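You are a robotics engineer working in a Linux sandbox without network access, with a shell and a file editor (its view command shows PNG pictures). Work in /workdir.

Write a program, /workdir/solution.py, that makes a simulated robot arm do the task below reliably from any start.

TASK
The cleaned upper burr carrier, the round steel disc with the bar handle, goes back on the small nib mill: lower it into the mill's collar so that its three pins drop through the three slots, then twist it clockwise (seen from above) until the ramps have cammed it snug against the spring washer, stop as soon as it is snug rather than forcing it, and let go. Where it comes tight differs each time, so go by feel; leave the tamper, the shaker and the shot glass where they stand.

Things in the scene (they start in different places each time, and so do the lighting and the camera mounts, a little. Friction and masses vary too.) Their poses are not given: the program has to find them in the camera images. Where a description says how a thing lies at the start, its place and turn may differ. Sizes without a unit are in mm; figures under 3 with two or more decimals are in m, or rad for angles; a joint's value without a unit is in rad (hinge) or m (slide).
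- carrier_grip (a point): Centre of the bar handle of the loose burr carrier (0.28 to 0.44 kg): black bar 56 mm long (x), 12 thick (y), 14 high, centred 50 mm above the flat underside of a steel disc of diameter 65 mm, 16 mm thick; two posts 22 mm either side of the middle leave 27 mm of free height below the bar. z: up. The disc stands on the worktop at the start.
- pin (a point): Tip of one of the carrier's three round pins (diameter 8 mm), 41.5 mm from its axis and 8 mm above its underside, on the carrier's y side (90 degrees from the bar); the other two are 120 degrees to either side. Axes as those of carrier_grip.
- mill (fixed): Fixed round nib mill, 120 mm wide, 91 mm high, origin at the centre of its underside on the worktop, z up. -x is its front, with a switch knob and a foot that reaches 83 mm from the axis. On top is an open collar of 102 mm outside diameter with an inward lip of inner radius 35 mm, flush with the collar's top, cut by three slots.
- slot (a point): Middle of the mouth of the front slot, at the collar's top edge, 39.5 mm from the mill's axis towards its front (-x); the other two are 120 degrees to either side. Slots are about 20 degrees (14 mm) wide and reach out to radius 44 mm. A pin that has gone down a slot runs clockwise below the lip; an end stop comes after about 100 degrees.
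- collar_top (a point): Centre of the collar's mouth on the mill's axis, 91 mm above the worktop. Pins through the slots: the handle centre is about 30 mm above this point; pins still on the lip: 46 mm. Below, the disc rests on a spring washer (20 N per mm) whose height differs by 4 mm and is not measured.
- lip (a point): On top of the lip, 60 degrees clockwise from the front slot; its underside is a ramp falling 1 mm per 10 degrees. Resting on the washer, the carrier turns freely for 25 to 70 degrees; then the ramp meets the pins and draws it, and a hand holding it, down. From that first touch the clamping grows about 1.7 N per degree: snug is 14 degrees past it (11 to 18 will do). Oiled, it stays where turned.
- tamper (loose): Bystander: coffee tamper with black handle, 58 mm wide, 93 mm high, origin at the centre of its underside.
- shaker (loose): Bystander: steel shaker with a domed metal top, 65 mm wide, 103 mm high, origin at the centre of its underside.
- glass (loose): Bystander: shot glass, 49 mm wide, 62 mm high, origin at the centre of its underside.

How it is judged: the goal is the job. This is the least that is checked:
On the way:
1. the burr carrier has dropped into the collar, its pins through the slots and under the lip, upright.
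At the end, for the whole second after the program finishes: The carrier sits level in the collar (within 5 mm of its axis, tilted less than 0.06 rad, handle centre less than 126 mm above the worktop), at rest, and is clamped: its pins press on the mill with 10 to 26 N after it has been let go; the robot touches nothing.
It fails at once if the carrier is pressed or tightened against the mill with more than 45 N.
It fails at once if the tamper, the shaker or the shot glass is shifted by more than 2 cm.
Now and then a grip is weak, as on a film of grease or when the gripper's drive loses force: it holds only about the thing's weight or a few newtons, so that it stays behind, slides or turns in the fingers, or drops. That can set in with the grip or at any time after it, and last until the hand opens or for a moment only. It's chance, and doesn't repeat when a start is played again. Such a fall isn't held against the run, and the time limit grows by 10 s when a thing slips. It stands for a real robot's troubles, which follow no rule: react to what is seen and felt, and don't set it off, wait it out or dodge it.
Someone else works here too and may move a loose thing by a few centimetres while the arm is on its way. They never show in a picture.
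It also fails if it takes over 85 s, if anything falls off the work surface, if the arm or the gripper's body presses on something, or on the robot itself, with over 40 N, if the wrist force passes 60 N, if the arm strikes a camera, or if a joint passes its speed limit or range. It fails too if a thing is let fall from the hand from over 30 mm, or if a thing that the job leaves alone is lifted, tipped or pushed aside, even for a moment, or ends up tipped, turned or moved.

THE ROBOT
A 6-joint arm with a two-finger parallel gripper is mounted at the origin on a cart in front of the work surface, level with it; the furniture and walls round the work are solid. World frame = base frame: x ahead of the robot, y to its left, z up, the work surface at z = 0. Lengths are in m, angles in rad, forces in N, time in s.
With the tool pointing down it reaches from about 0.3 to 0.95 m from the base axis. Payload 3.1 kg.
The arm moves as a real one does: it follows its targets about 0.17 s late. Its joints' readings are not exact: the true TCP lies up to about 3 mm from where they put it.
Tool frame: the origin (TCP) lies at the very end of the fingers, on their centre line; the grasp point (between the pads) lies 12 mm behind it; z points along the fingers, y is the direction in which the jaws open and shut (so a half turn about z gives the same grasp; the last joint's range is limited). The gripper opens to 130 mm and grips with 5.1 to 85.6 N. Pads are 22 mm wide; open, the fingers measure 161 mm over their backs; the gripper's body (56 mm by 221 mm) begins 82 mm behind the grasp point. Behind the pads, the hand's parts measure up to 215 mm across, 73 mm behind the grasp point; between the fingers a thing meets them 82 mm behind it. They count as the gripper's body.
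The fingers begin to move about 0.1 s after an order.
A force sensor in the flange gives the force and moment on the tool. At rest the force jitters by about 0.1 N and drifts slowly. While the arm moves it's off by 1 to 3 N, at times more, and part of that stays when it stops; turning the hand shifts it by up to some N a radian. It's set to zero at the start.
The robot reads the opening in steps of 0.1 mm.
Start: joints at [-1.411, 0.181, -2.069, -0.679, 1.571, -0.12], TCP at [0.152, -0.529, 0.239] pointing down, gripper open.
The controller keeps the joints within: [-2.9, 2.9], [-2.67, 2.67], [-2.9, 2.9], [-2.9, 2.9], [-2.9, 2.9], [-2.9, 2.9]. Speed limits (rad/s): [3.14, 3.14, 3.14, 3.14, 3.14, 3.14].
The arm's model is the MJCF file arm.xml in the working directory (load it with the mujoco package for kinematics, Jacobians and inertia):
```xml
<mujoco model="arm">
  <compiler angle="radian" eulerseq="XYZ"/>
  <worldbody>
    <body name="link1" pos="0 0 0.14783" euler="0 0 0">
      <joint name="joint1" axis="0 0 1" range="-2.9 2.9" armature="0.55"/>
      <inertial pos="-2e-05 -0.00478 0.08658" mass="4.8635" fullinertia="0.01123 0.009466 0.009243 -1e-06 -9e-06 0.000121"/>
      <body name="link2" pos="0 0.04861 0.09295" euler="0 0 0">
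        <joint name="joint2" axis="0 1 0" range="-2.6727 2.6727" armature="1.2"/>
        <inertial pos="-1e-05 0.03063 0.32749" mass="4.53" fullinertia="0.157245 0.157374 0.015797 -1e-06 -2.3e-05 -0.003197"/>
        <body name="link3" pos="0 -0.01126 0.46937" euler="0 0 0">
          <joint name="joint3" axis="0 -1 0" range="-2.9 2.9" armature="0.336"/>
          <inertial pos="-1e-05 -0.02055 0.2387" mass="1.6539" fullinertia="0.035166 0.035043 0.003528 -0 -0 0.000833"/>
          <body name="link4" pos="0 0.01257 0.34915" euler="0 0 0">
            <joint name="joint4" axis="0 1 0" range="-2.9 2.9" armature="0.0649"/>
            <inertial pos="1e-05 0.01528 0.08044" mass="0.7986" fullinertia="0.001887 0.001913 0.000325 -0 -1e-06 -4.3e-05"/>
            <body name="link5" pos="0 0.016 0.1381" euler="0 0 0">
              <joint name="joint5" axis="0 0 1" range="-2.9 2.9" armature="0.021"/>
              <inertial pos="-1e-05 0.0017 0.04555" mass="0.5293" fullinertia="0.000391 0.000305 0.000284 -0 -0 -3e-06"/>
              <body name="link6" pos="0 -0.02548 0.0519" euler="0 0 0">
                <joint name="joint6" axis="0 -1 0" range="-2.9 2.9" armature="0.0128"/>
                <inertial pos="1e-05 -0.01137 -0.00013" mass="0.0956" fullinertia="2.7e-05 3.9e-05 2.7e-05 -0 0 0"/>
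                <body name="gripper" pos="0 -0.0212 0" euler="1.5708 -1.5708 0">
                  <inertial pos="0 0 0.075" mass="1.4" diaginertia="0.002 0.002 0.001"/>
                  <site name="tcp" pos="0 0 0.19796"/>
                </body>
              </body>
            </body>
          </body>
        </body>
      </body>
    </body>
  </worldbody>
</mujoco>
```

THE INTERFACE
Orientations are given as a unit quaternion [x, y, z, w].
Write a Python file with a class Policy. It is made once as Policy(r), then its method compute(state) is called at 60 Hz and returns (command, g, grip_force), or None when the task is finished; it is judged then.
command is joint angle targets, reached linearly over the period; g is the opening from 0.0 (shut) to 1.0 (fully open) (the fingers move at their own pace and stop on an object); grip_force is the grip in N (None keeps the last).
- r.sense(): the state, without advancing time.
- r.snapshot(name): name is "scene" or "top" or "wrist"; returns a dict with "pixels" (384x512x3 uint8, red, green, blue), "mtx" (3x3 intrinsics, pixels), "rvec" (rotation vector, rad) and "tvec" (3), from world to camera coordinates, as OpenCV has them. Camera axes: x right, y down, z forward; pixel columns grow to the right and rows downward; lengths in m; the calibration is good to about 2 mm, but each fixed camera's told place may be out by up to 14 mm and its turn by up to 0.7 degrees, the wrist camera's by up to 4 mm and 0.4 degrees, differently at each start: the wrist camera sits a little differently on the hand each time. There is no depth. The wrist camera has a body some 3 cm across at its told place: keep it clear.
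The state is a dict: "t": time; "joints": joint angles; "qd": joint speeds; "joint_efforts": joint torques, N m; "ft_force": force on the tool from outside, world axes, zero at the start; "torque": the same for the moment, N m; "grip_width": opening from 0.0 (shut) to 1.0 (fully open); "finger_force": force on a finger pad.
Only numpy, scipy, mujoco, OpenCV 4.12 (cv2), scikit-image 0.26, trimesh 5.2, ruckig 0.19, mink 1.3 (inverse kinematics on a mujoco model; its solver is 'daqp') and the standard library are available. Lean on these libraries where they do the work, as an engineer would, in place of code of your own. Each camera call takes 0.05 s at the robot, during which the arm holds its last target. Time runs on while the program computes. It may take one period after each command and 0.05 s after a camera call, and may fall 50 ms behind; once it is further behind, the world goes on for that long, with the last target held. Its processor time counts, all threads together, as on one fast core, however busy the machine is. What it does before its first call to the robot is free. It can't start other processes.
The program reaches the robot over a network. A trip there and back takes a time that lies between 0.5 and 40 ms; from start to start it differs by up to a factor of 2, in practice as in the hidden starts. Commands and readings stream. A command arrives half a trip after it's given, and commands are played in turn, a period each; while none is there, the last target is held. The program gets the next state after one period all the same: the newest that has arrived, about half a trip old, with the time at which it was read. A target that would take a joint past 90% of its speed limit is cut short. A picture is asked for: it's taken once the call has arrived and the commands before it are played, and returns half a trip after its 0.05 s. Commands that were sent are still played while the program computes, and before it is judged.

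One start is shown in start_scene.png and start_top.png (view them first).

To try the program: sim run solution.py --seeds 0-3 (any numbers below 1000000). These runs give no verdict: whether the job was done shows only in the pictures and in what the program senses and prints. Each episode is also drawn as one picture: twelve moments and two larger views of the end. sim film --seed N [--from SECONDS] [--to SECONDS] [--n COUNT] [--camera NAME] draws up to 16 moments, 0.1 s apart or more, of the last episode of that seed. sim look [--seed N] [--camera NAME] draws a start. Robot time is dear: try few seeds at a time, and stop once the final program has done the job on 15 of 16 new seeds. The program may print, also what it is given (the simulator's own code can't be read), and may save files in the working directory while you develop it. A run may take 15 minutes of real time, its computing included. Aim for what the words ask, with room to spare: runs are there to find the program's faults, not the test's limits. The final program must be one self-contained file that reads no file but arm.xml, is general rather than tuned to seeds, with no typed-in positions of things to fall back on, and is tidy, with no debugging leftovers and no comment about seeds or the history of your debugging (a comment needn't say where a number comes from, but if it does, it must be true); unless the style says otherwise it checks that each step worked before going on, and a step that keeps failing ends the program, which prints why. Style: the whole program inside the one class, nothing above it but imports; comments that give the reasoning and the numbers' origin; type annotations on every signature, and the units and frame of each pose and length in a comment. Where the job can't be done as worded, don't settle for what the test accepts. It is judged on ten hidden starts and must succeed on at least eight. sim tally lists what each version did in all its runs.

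View /workdir/start_scene.png

View /workdir/start_top.png

```bash
cd /workdir; ls -la; cat arm.xml; sim --help; sim run --help; sim look --help; sim film --help; nproc; python -V
```

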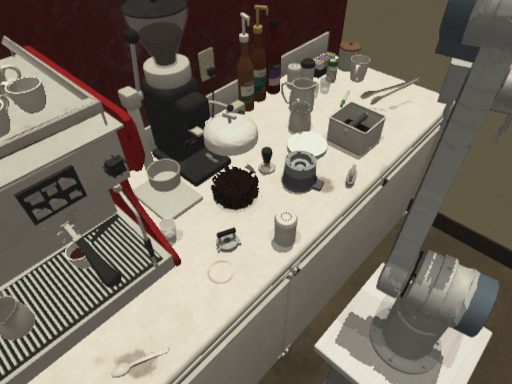

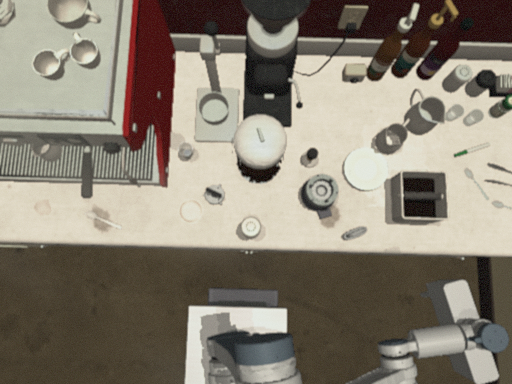

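```text
total 664
drwxr-xr-x  3 agent agent   4096 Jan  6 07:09 .
drwxr-xr-x 23 root  root    4096 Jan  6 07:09 ..
-rw-r--r--  1 agent agent   2080 Jan  1  1970 arm.xml
drwxr-xr-x  2 agent agent   4096 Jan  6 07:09 pics
-rw-r--r--  1 agent agent 319573 Jan  1  1970 start_scene.png
-rw-r--r--  1 agent agent 336088 Jan  1  1970 start_top.png
<mujoco model="arm">
  <compiler angle="radian" eulerseq="XYZ"/>
  <worldbody>
    <body name="link1" pos="0 0 0.14783" euler="0 0 0">
      <joint name="joint1" axis="0 0 1" range="-2.9 2.9" armature="0.55"/>
      <inertial pos="-2e-05 -0.00478 0.08658" mass="4.8635" fullinertia="0.01123 0.009466 0.009243 -1e-06 -9e-06 0.000121"/>
      <body name="link2" pos="0 0.04861 0.09295" euler="0 0 0">
        <joint name="joint2" axis="0 1 0" range="-2.6727 2.6727" armature="1.2"/>
        <inertial pos="-1e-05 0.03063 0.32749" mass="4.53" fullinertia="0.157245 0.157374 0.015797 -1e-06 -2.3e-05 -0.003197"/>
        <body name="link3" pos="0 -0.01126 0.46937" euler="0 0 0">
          <joint name="joint3" axis="0 -1 0" range="-2.9 2.9" armature="0.336"/>
          <inertial pos="-1e-05 -0.02055 0.2387" mass="1.6539" fullinertia="0.035166 0.035043 0.003528 -0 -0 0.000833"/>
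          <body name="link4" pos="0 0.01257 0.34915" euler="0 0 0">
            <joint name="joint4" axis="0 1 0" range="-2.9 2.9" armature="0.0649"/>
            <inertial pos="1e-05 0.01528 0.08044" mass="0.7986" fullinertia="0.001887 0.001913 0.000325 -0 -1e-06 -4.3e-05"/>
            <body name="link5" pos="0 0.016 0.1381" euler="0 0 0">
              <joint name="joint5" axis="0 0 1" range="-2.9 2.9" armature="0.021"/>
              <inertial pos="-1e-05 0.0017 0.04555" mass="0.5293" fullinertia="0.000391 0.000305 0.000284 -0 -0 -3e-06"/>
              <body name="link6" pos="0 -0.02548 0.0519" euler="0 0 0">
                <joint name="joint6" axis="0 -1 0" range="-2.9 2.9" armature="0.0128"/>
                <inertial pos="1e-05 -0.01137 -0.00013" mass="0.0956" fullinertia="2.7e-05 3.9e-05 2.7e-05 -0 0 0"/>
                <body name="gripper" pos="0 -0.0212 0" euler="1.5708 -1.5708 0">
                  <inertial pos="0 0 0.075" mass="1.4" diaginertia="0.002 0.002 0.001"/>
                  <site name="tcp" pos="0 0 0.19796"/>
                </body>
              </body>
            </body>
          </body>
        </body>
      </body>
    </body>
  </worldbody>
</mujoco>usage: sim [-h] {run,look,film,tally} ...

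positional arguments:
  {run,look,film,tally}

options:
  -h, --help            show this help message and exit
usage: sim run [-h] [--seeds SEEDS] [--film] program

positional arguments:
  program

options:
  -h, --help     show this help message and exit
  --seeds SEEDS
  --film
usage: sim look [-h] [--seed SEED] [--camera CAMERA]

options:
  -h, --help       show this help message and exit
  --seed SEED
  --camera CAMERA
usage: sim film [-h] [--seed SEED] [--from START] [--to STOP] [--n N]
                [--camera CAMERA]

options:
  -h, --help       show this help message and exit
  --seed SEED
  --from START
  --to STOP
  --n N
  --camera CAMERA
4
Python 3.13.15
```

```bash
cd /workdir; for s in 1 2 3 4 5 6; do sim look --seed $s --camera top; done; sim look --seed 1 --camera wrist; sim look --seed 1; ls pics; sim tally
```

```text
picture: /workdir/pics/look_1.png
picture: /workdir/pics/look_2.png
picture: /workdir/pics/look_3.png
picture: /workdir/pics/look_4.png
picture: /workdir/pics/look_5.png
picture: /workdir/pics/look_6.png
picture: /workdir/pics/look_7.png
picture: /workdir/pics/look_8.png
look_1.png
look_2.png
look_3.png
look_4.png
look_5.png
look_6.png
look_7.png
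look_8.png
no runs yet
```

```bash
cd /workdir; python -c "
import cv2,numpy as np
ims=[cv2.imread(f'pics/look_{i}.png') for i in range(1,9)]
print([i.shape for i in ims])
ims=[cv2.resize(i,(512,384)) for i in ims]
cv2.imwrite('m.png',np.vstack([np.hstack(ims[0:3]),np.hstack(ims[3:6]),np.hstack(ims[6:8]+[ims[0]*0])]))
"
```

View /workdir/m.png

```text
[(384, 512, 3), (384, 512, 3), (384, 512, 3), (384, 512, 3), (384, 512, 3), (384, 512, 3), (384, 512, 3), (384, 512, 3)]
```

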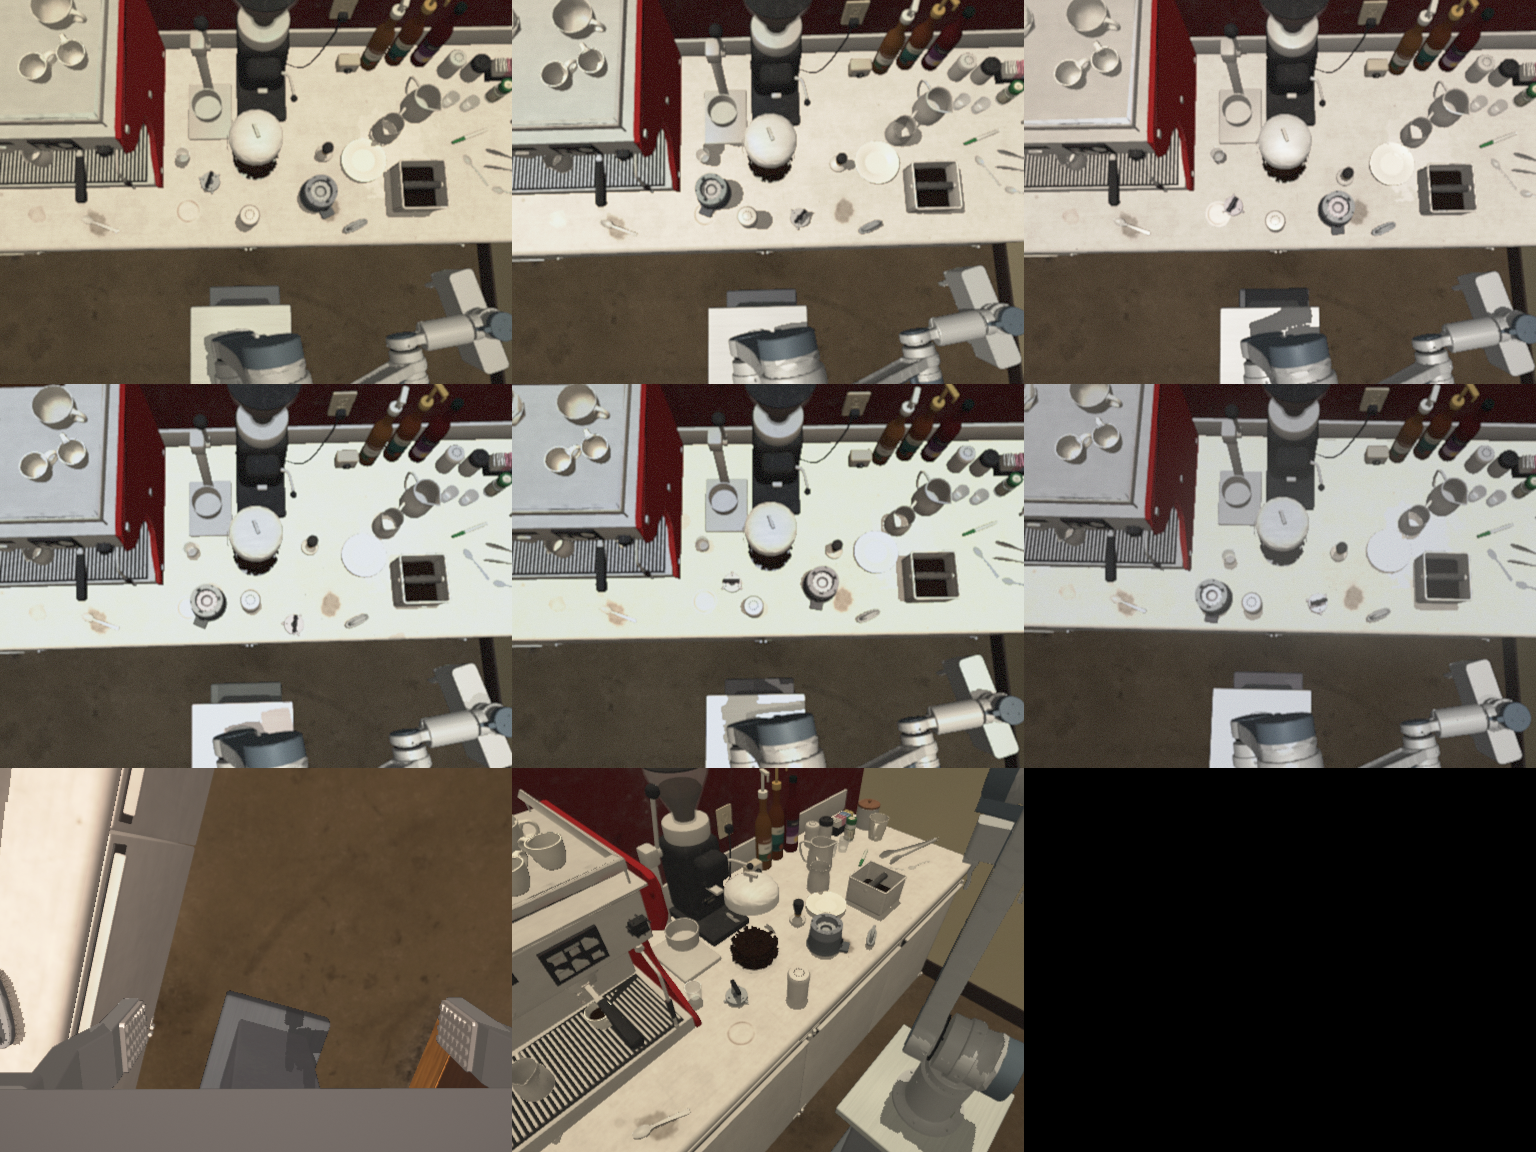

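```bash
cd /workdir; mkdir -p d; cat > probe0.py <<'E'
import numpy as np, pickle, mujoco, cv2, time
class Policy:
    def __init__(s,r):
        s.r=r
        m=mujoco.MjModel.from_xml_path('arm.xml'); d=mujoco.MjData(m)
        st=r.sense(); print(st)
        d.qpos[:]=st['joints']; mujoco.mj_kinematics(m,d)
        R=d.site_xmat[0].reshape(3,3); p=d.site_xpos[0]
        print(R,p)
        out={}
        for n in ['scene','top','wrist']:
            c=r.snapshot(n); out[n]=c
            Rc=cv2.Rodrigues(np.array(c['rvec']))[0]; pc=-Rc.T@np.ravel(c['tvec'])
            print(n,c['mtx'],pc,Rc.T, c.keys())
        print('in tool',R.T@(pc-p),R.T@Rc.T)
        pickle.dump(out,open('d/p0_%d.pk'%int(time.time()*1000),'wb'))
    def compute(s,st): return None
E
sim run probe0.py --seeds 0; ls d pics
```

```text
seed 0: ran (1.47 s)
  peaks (forces smoothed over 0.04 s; joint_speed as a share of its limit): {'wrist_N': 0.02, 'joint_speed': 0.0}
  printed:
    {'t': 0.0, 'joints': array([-1.41086456,  0.18481579, -2.06934633, -0.67672946,  1.57004073,
           -0.12014268]), 'qd': array([ 0.00084227, -0.00052361, -0.00122755, -0.00016304, -0.00137686,
           -0.00013537]), 'joint_efforts': array([ 3.48521798e-02, -2.19723771e+01,  1.84936581e+01, -4.47377896e+00,
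           -6.07790973e-03,  1.71258359e-02]), 'ft_force': array([0., 0., 0.]), 'torque': array([-5.96104458e-05, -8.38738016e-04,  5.07361349e-04]), 'finger_force': 0.0, 'grip_width': 1.000398834177021}
    [[ 2.76420059e-01 -9.61035230e-01 -1.79925418e-03]
     [-9.61013705e-01 -2.76425911e-01  6.43227242e-03]
     [-6.67900088e-03 -4.89011937e-05 -9.99977694e-01]] [ 0.15174843 -0.52794678  0.23580563]
    scene [[371.26363107   0.         258.70044336]
     [  0.         371.26363107 194.19437786]
     [  0.           0.           1.        ]] [0.01303081 0.48811028 0.87283844] [[-0.77005495 -0.46313883  0.43876851]
     [-0.63770163  0.57900401 -0.50802655]
     [-0.01876191 -0.67101176 -0.74120929]] dict_keys(['pixels', 'mtx', 'rvec', 'tvec'])
    top [[415.9465966    0.         253.33220377]
     [  0.         415.9465966  195.98668522]
     [  0.           0.           1.        ]] [ 0.288878   -0.0212978   1.37777586] [[-0.00309677 -0.98376363  0.17944225]
     [-0.9999938   0.00274517 -0.0022077 ]
     [ 0.00167925 -0.17944797 -0.98376603]] dict_keys(['pixels', 'mtx', 'rvec', 'tvec'])
    wrist [[418.65459946   0.         258.68286061]
     [  0.         418.65459946 191.66400314]
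     [  0.           0.           1.        ]] [ 0.18878603 -0.59035061  0.41394006] [[-9.60902072e-01 -2.68818899e-01 -6.63596818e-02]
     [-2.76887557e-01  9.32289570e-01  2.32743289e-01]
     [-6.99355648e-04  2.42017679e-01 -9.70271588e-01]] dict_keys(['pixels', 'mtx', 'rvec', 'tvec'])
    in tool [ 0.06901911 -0.01835311 -0.17859849] [[ 4.84800058e-04 -9.71866427e-01 -2.35532193e-01]
     [ 9.99999673e-01  6.23604612e-04 -5.14836145e-04]
     [ 6.47230927e-04 -2.35531867e-01  9.71866411e-01]]
1 run
d:
p0_1799219676480.pk

pics:
look_1.png
look_2.png
look_3.png
look_4.png
look_5.png
look_6.png
look_7.png
look_8.png
```

```bash
cd /workdir; python -c "
import cv2,numpy as np,pickle,glob
o=pickle.load(open(glob.glob('d/p0*')[0],'rb'))
a=cv2.resize(o['scene']['pixels'][0:300,60:400,::-1],None,fx=4,fy=4,interpolation=cv2.INTER_CUBIC)
b=cv2.resize(o['top']['pixels'][0:260,80:420,::-1],None,fx=4,fy=4,interpolation=cv2.INTER_CUBIC)
cv2.imwrite('a.png',a);cv2.imwrite('b.png',b)
"; for s in $(seq 7 30); do sim look --seed $s --camera top >/dev/null; done;  python -c "
import cv2,numpy as np
ims=[cv2.resize(cv2.imread(f'pics/look_{i}.png')[110:260,140:380],None,fx=1.6,fy=1.6) for i in range(9,33)]
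cv2.imwrite('m.png',np.vstack([np.hstack(ims[i:i+4]) for i in range(0,24,4)]))
"
```

View /workdir/a.png

View /workdir/b.png

View /workdir/m.png

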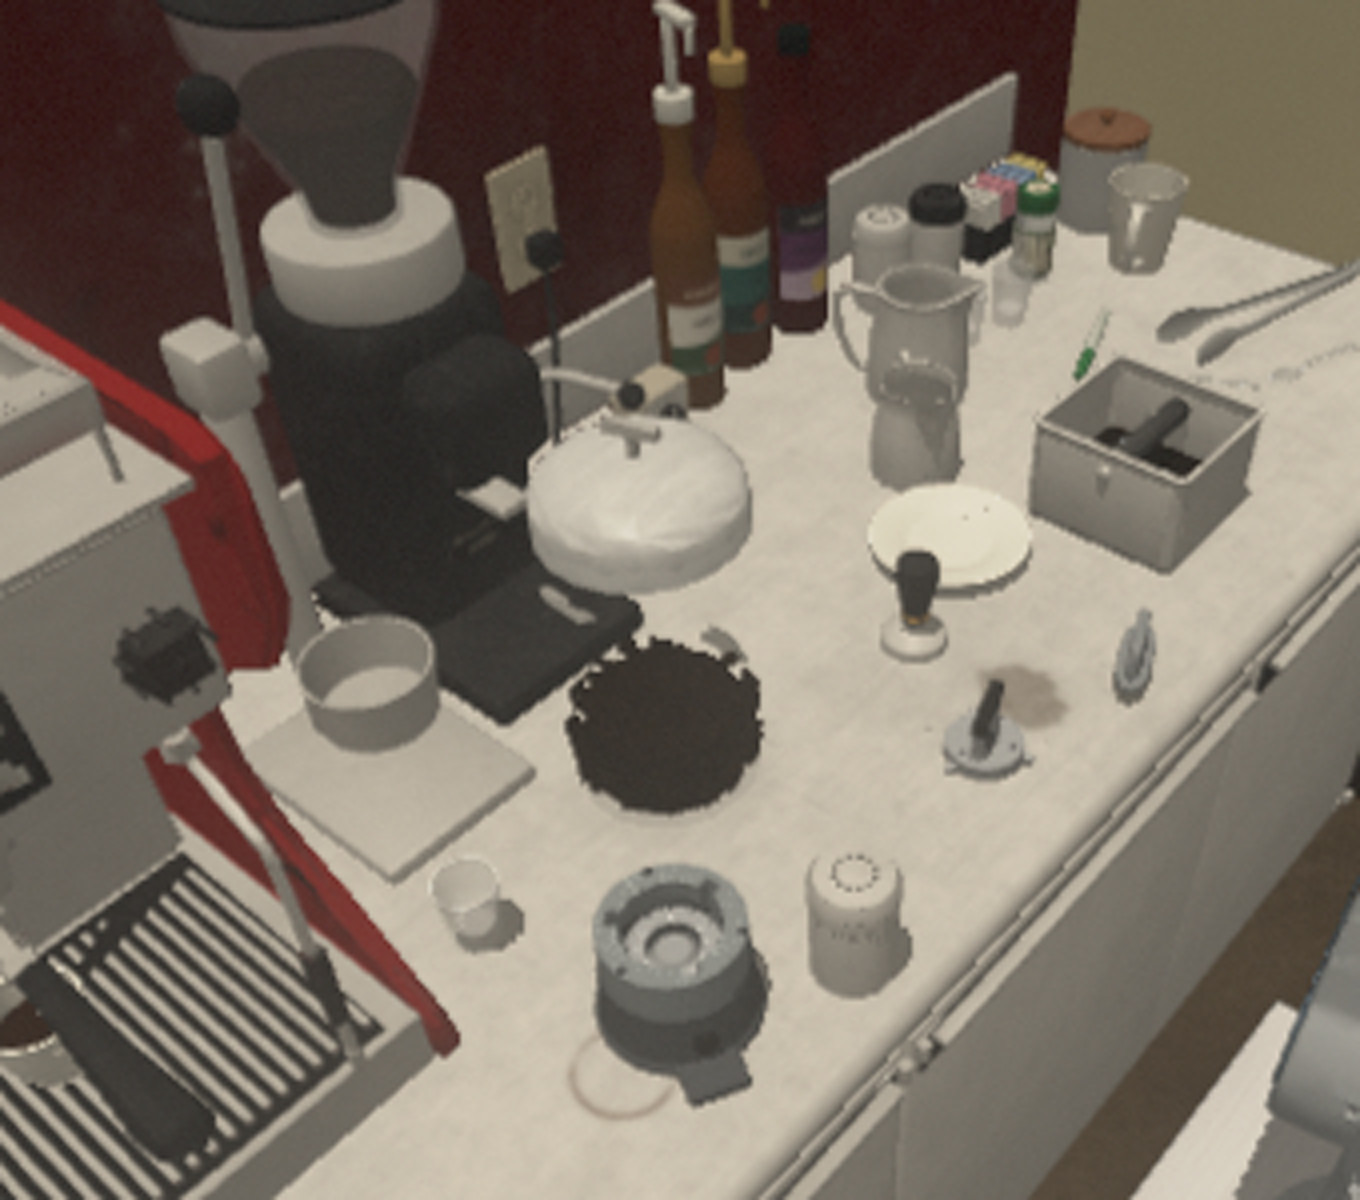

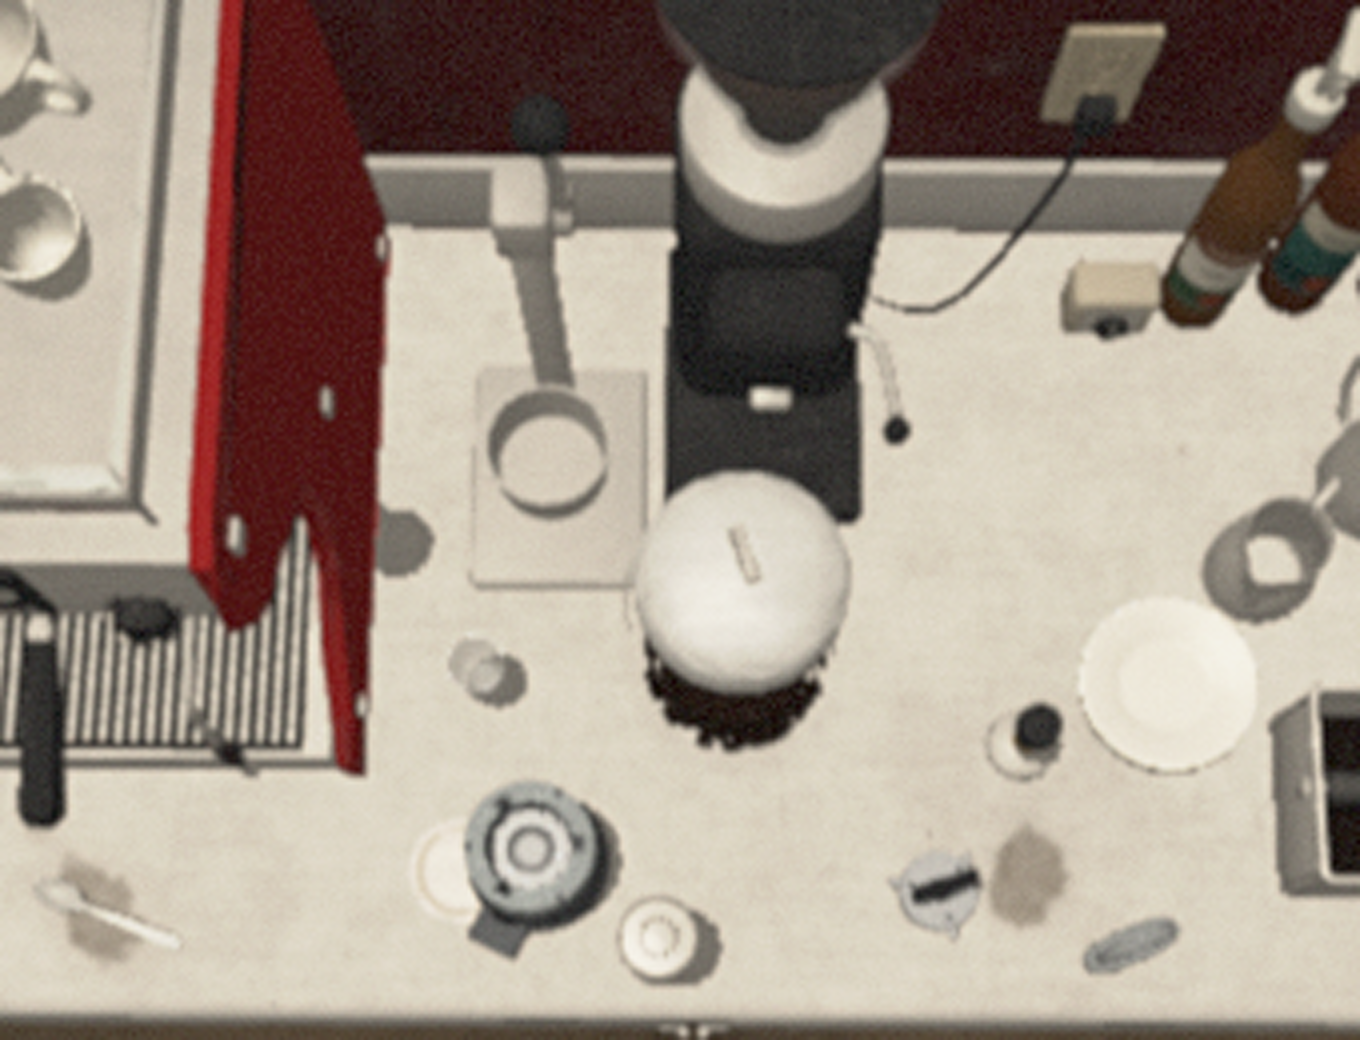

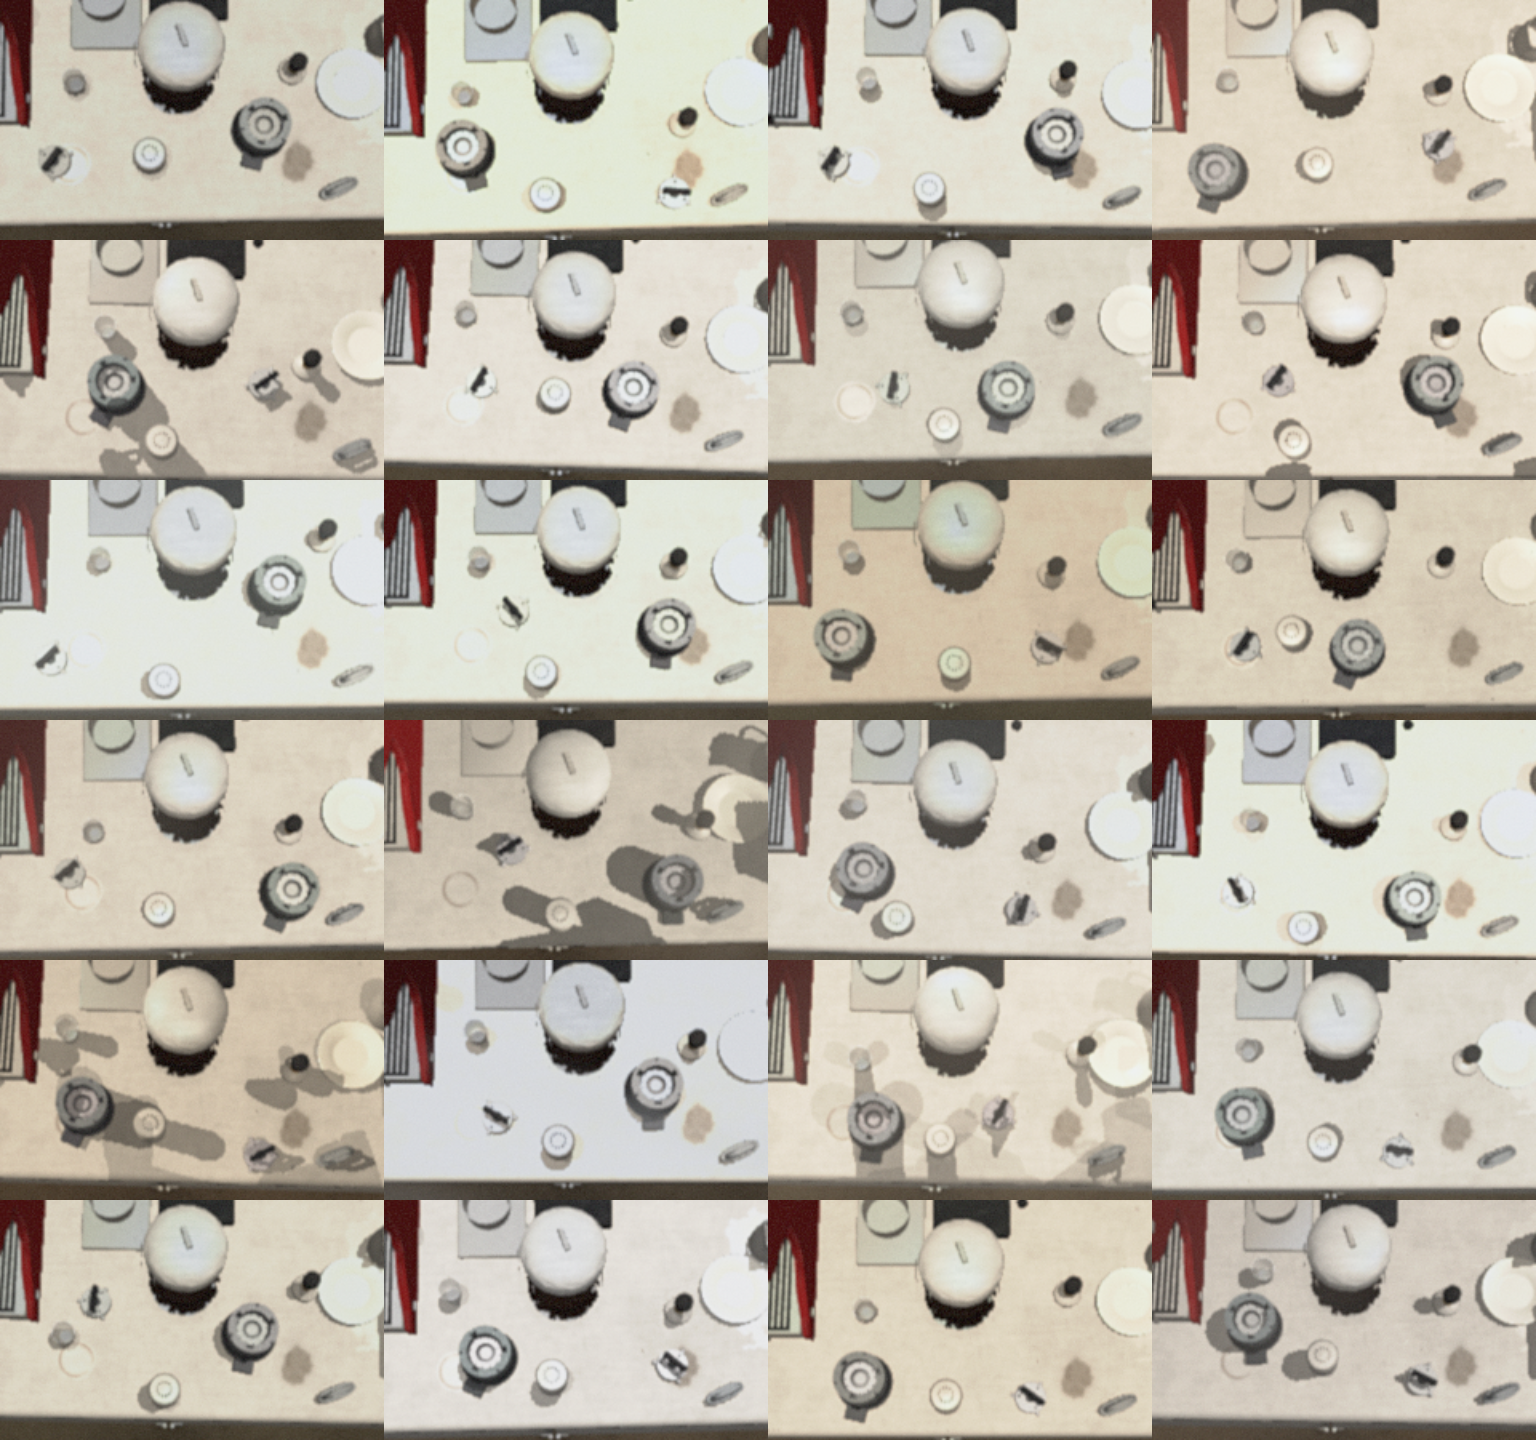

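```bash
cd /workdir; cat > tri.py <<'E'
import cv2,numpy as np,pickle,glob
o=pickle.load(open(glob.glob('d/p0*')[0],'rb'))
def P(c): return c['mtx']@np.c_[cv2.Rodrigues(np.array(c['rvec']))[0],np.ravel(c['tvec'])]
def tri(a,b):
    a=np.array(a)/4+[60,0]-.4; b=np.array(b)/4+[80,0]-.4
    X=cv2.triangulatePoints(P(o['scene']),P(o['top']),a.reshape(2,1),b.reshape(2,1)); return (X[:3,0]/X[3,0]).round(3)
def onz(b,z):
    b=np.array(b)/4+[80,0]-.4;p=P(o['top']);H=np.c_[p[:,0],p[:,1],p[:,2]*z+p[:,3]];x=np.linalg.solve(H,[*b,1]);return (x[:2]/x[2]).round(3)
print('jar handle',tri((630,428),(745,555)))
print('jar rim', onz((745,692),.19),onz((640,585),.19),onz((850,585),.19))
print('mill',tri((672,920),(530,845)))
print('carrier',tri((987,712),(945,885)))
print('shaker',tri((855,872),(658,937)))
print('tamper',tri((917,560),(1038,725)))
print('machine front corner',tri((450,1045),(352,770)))
print('machine top corner',tri((215,455),(203,572)))
print('machine nose',tri((260,665),(240,625)))
print('knob',tri((160,655),(143,620)))
print('knock',tri((1170,490),(1325,880)),tri((1037,422),(1315,695)))
print('edge',onz((700,1020),0))
print('lever',tri((208,103),(540,123)),tri((628,396),(896,430)))
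E
python tri.py
```

```text
jar handle [ 0.634 -0.062  0.312]
jar rim [ 0.575 -0.061] [0.657 0.016] [ 0.656 -0.14 ]
mill [0.472 0.101 0.085]
carrier [ 0.445 -0.23   0.035]
shaker [0.397 0.001 0.096]
tamper [ 0.568 -0.302  0.081]
machine front corner [0.538 0.248 0.049]
machine top corner [0.566 0.243 0.492]
machine nose [0.571 0.256 0.373]
knob [0.561 0.301 0.418]
knock [ 0.448 -0.52   0.077] [ 0.592 -0.521  0.087]
edge [ 0.345 -0.028]
lever [0.824 0.057 0.514] [ 0.758 -0.176  0.227]
```

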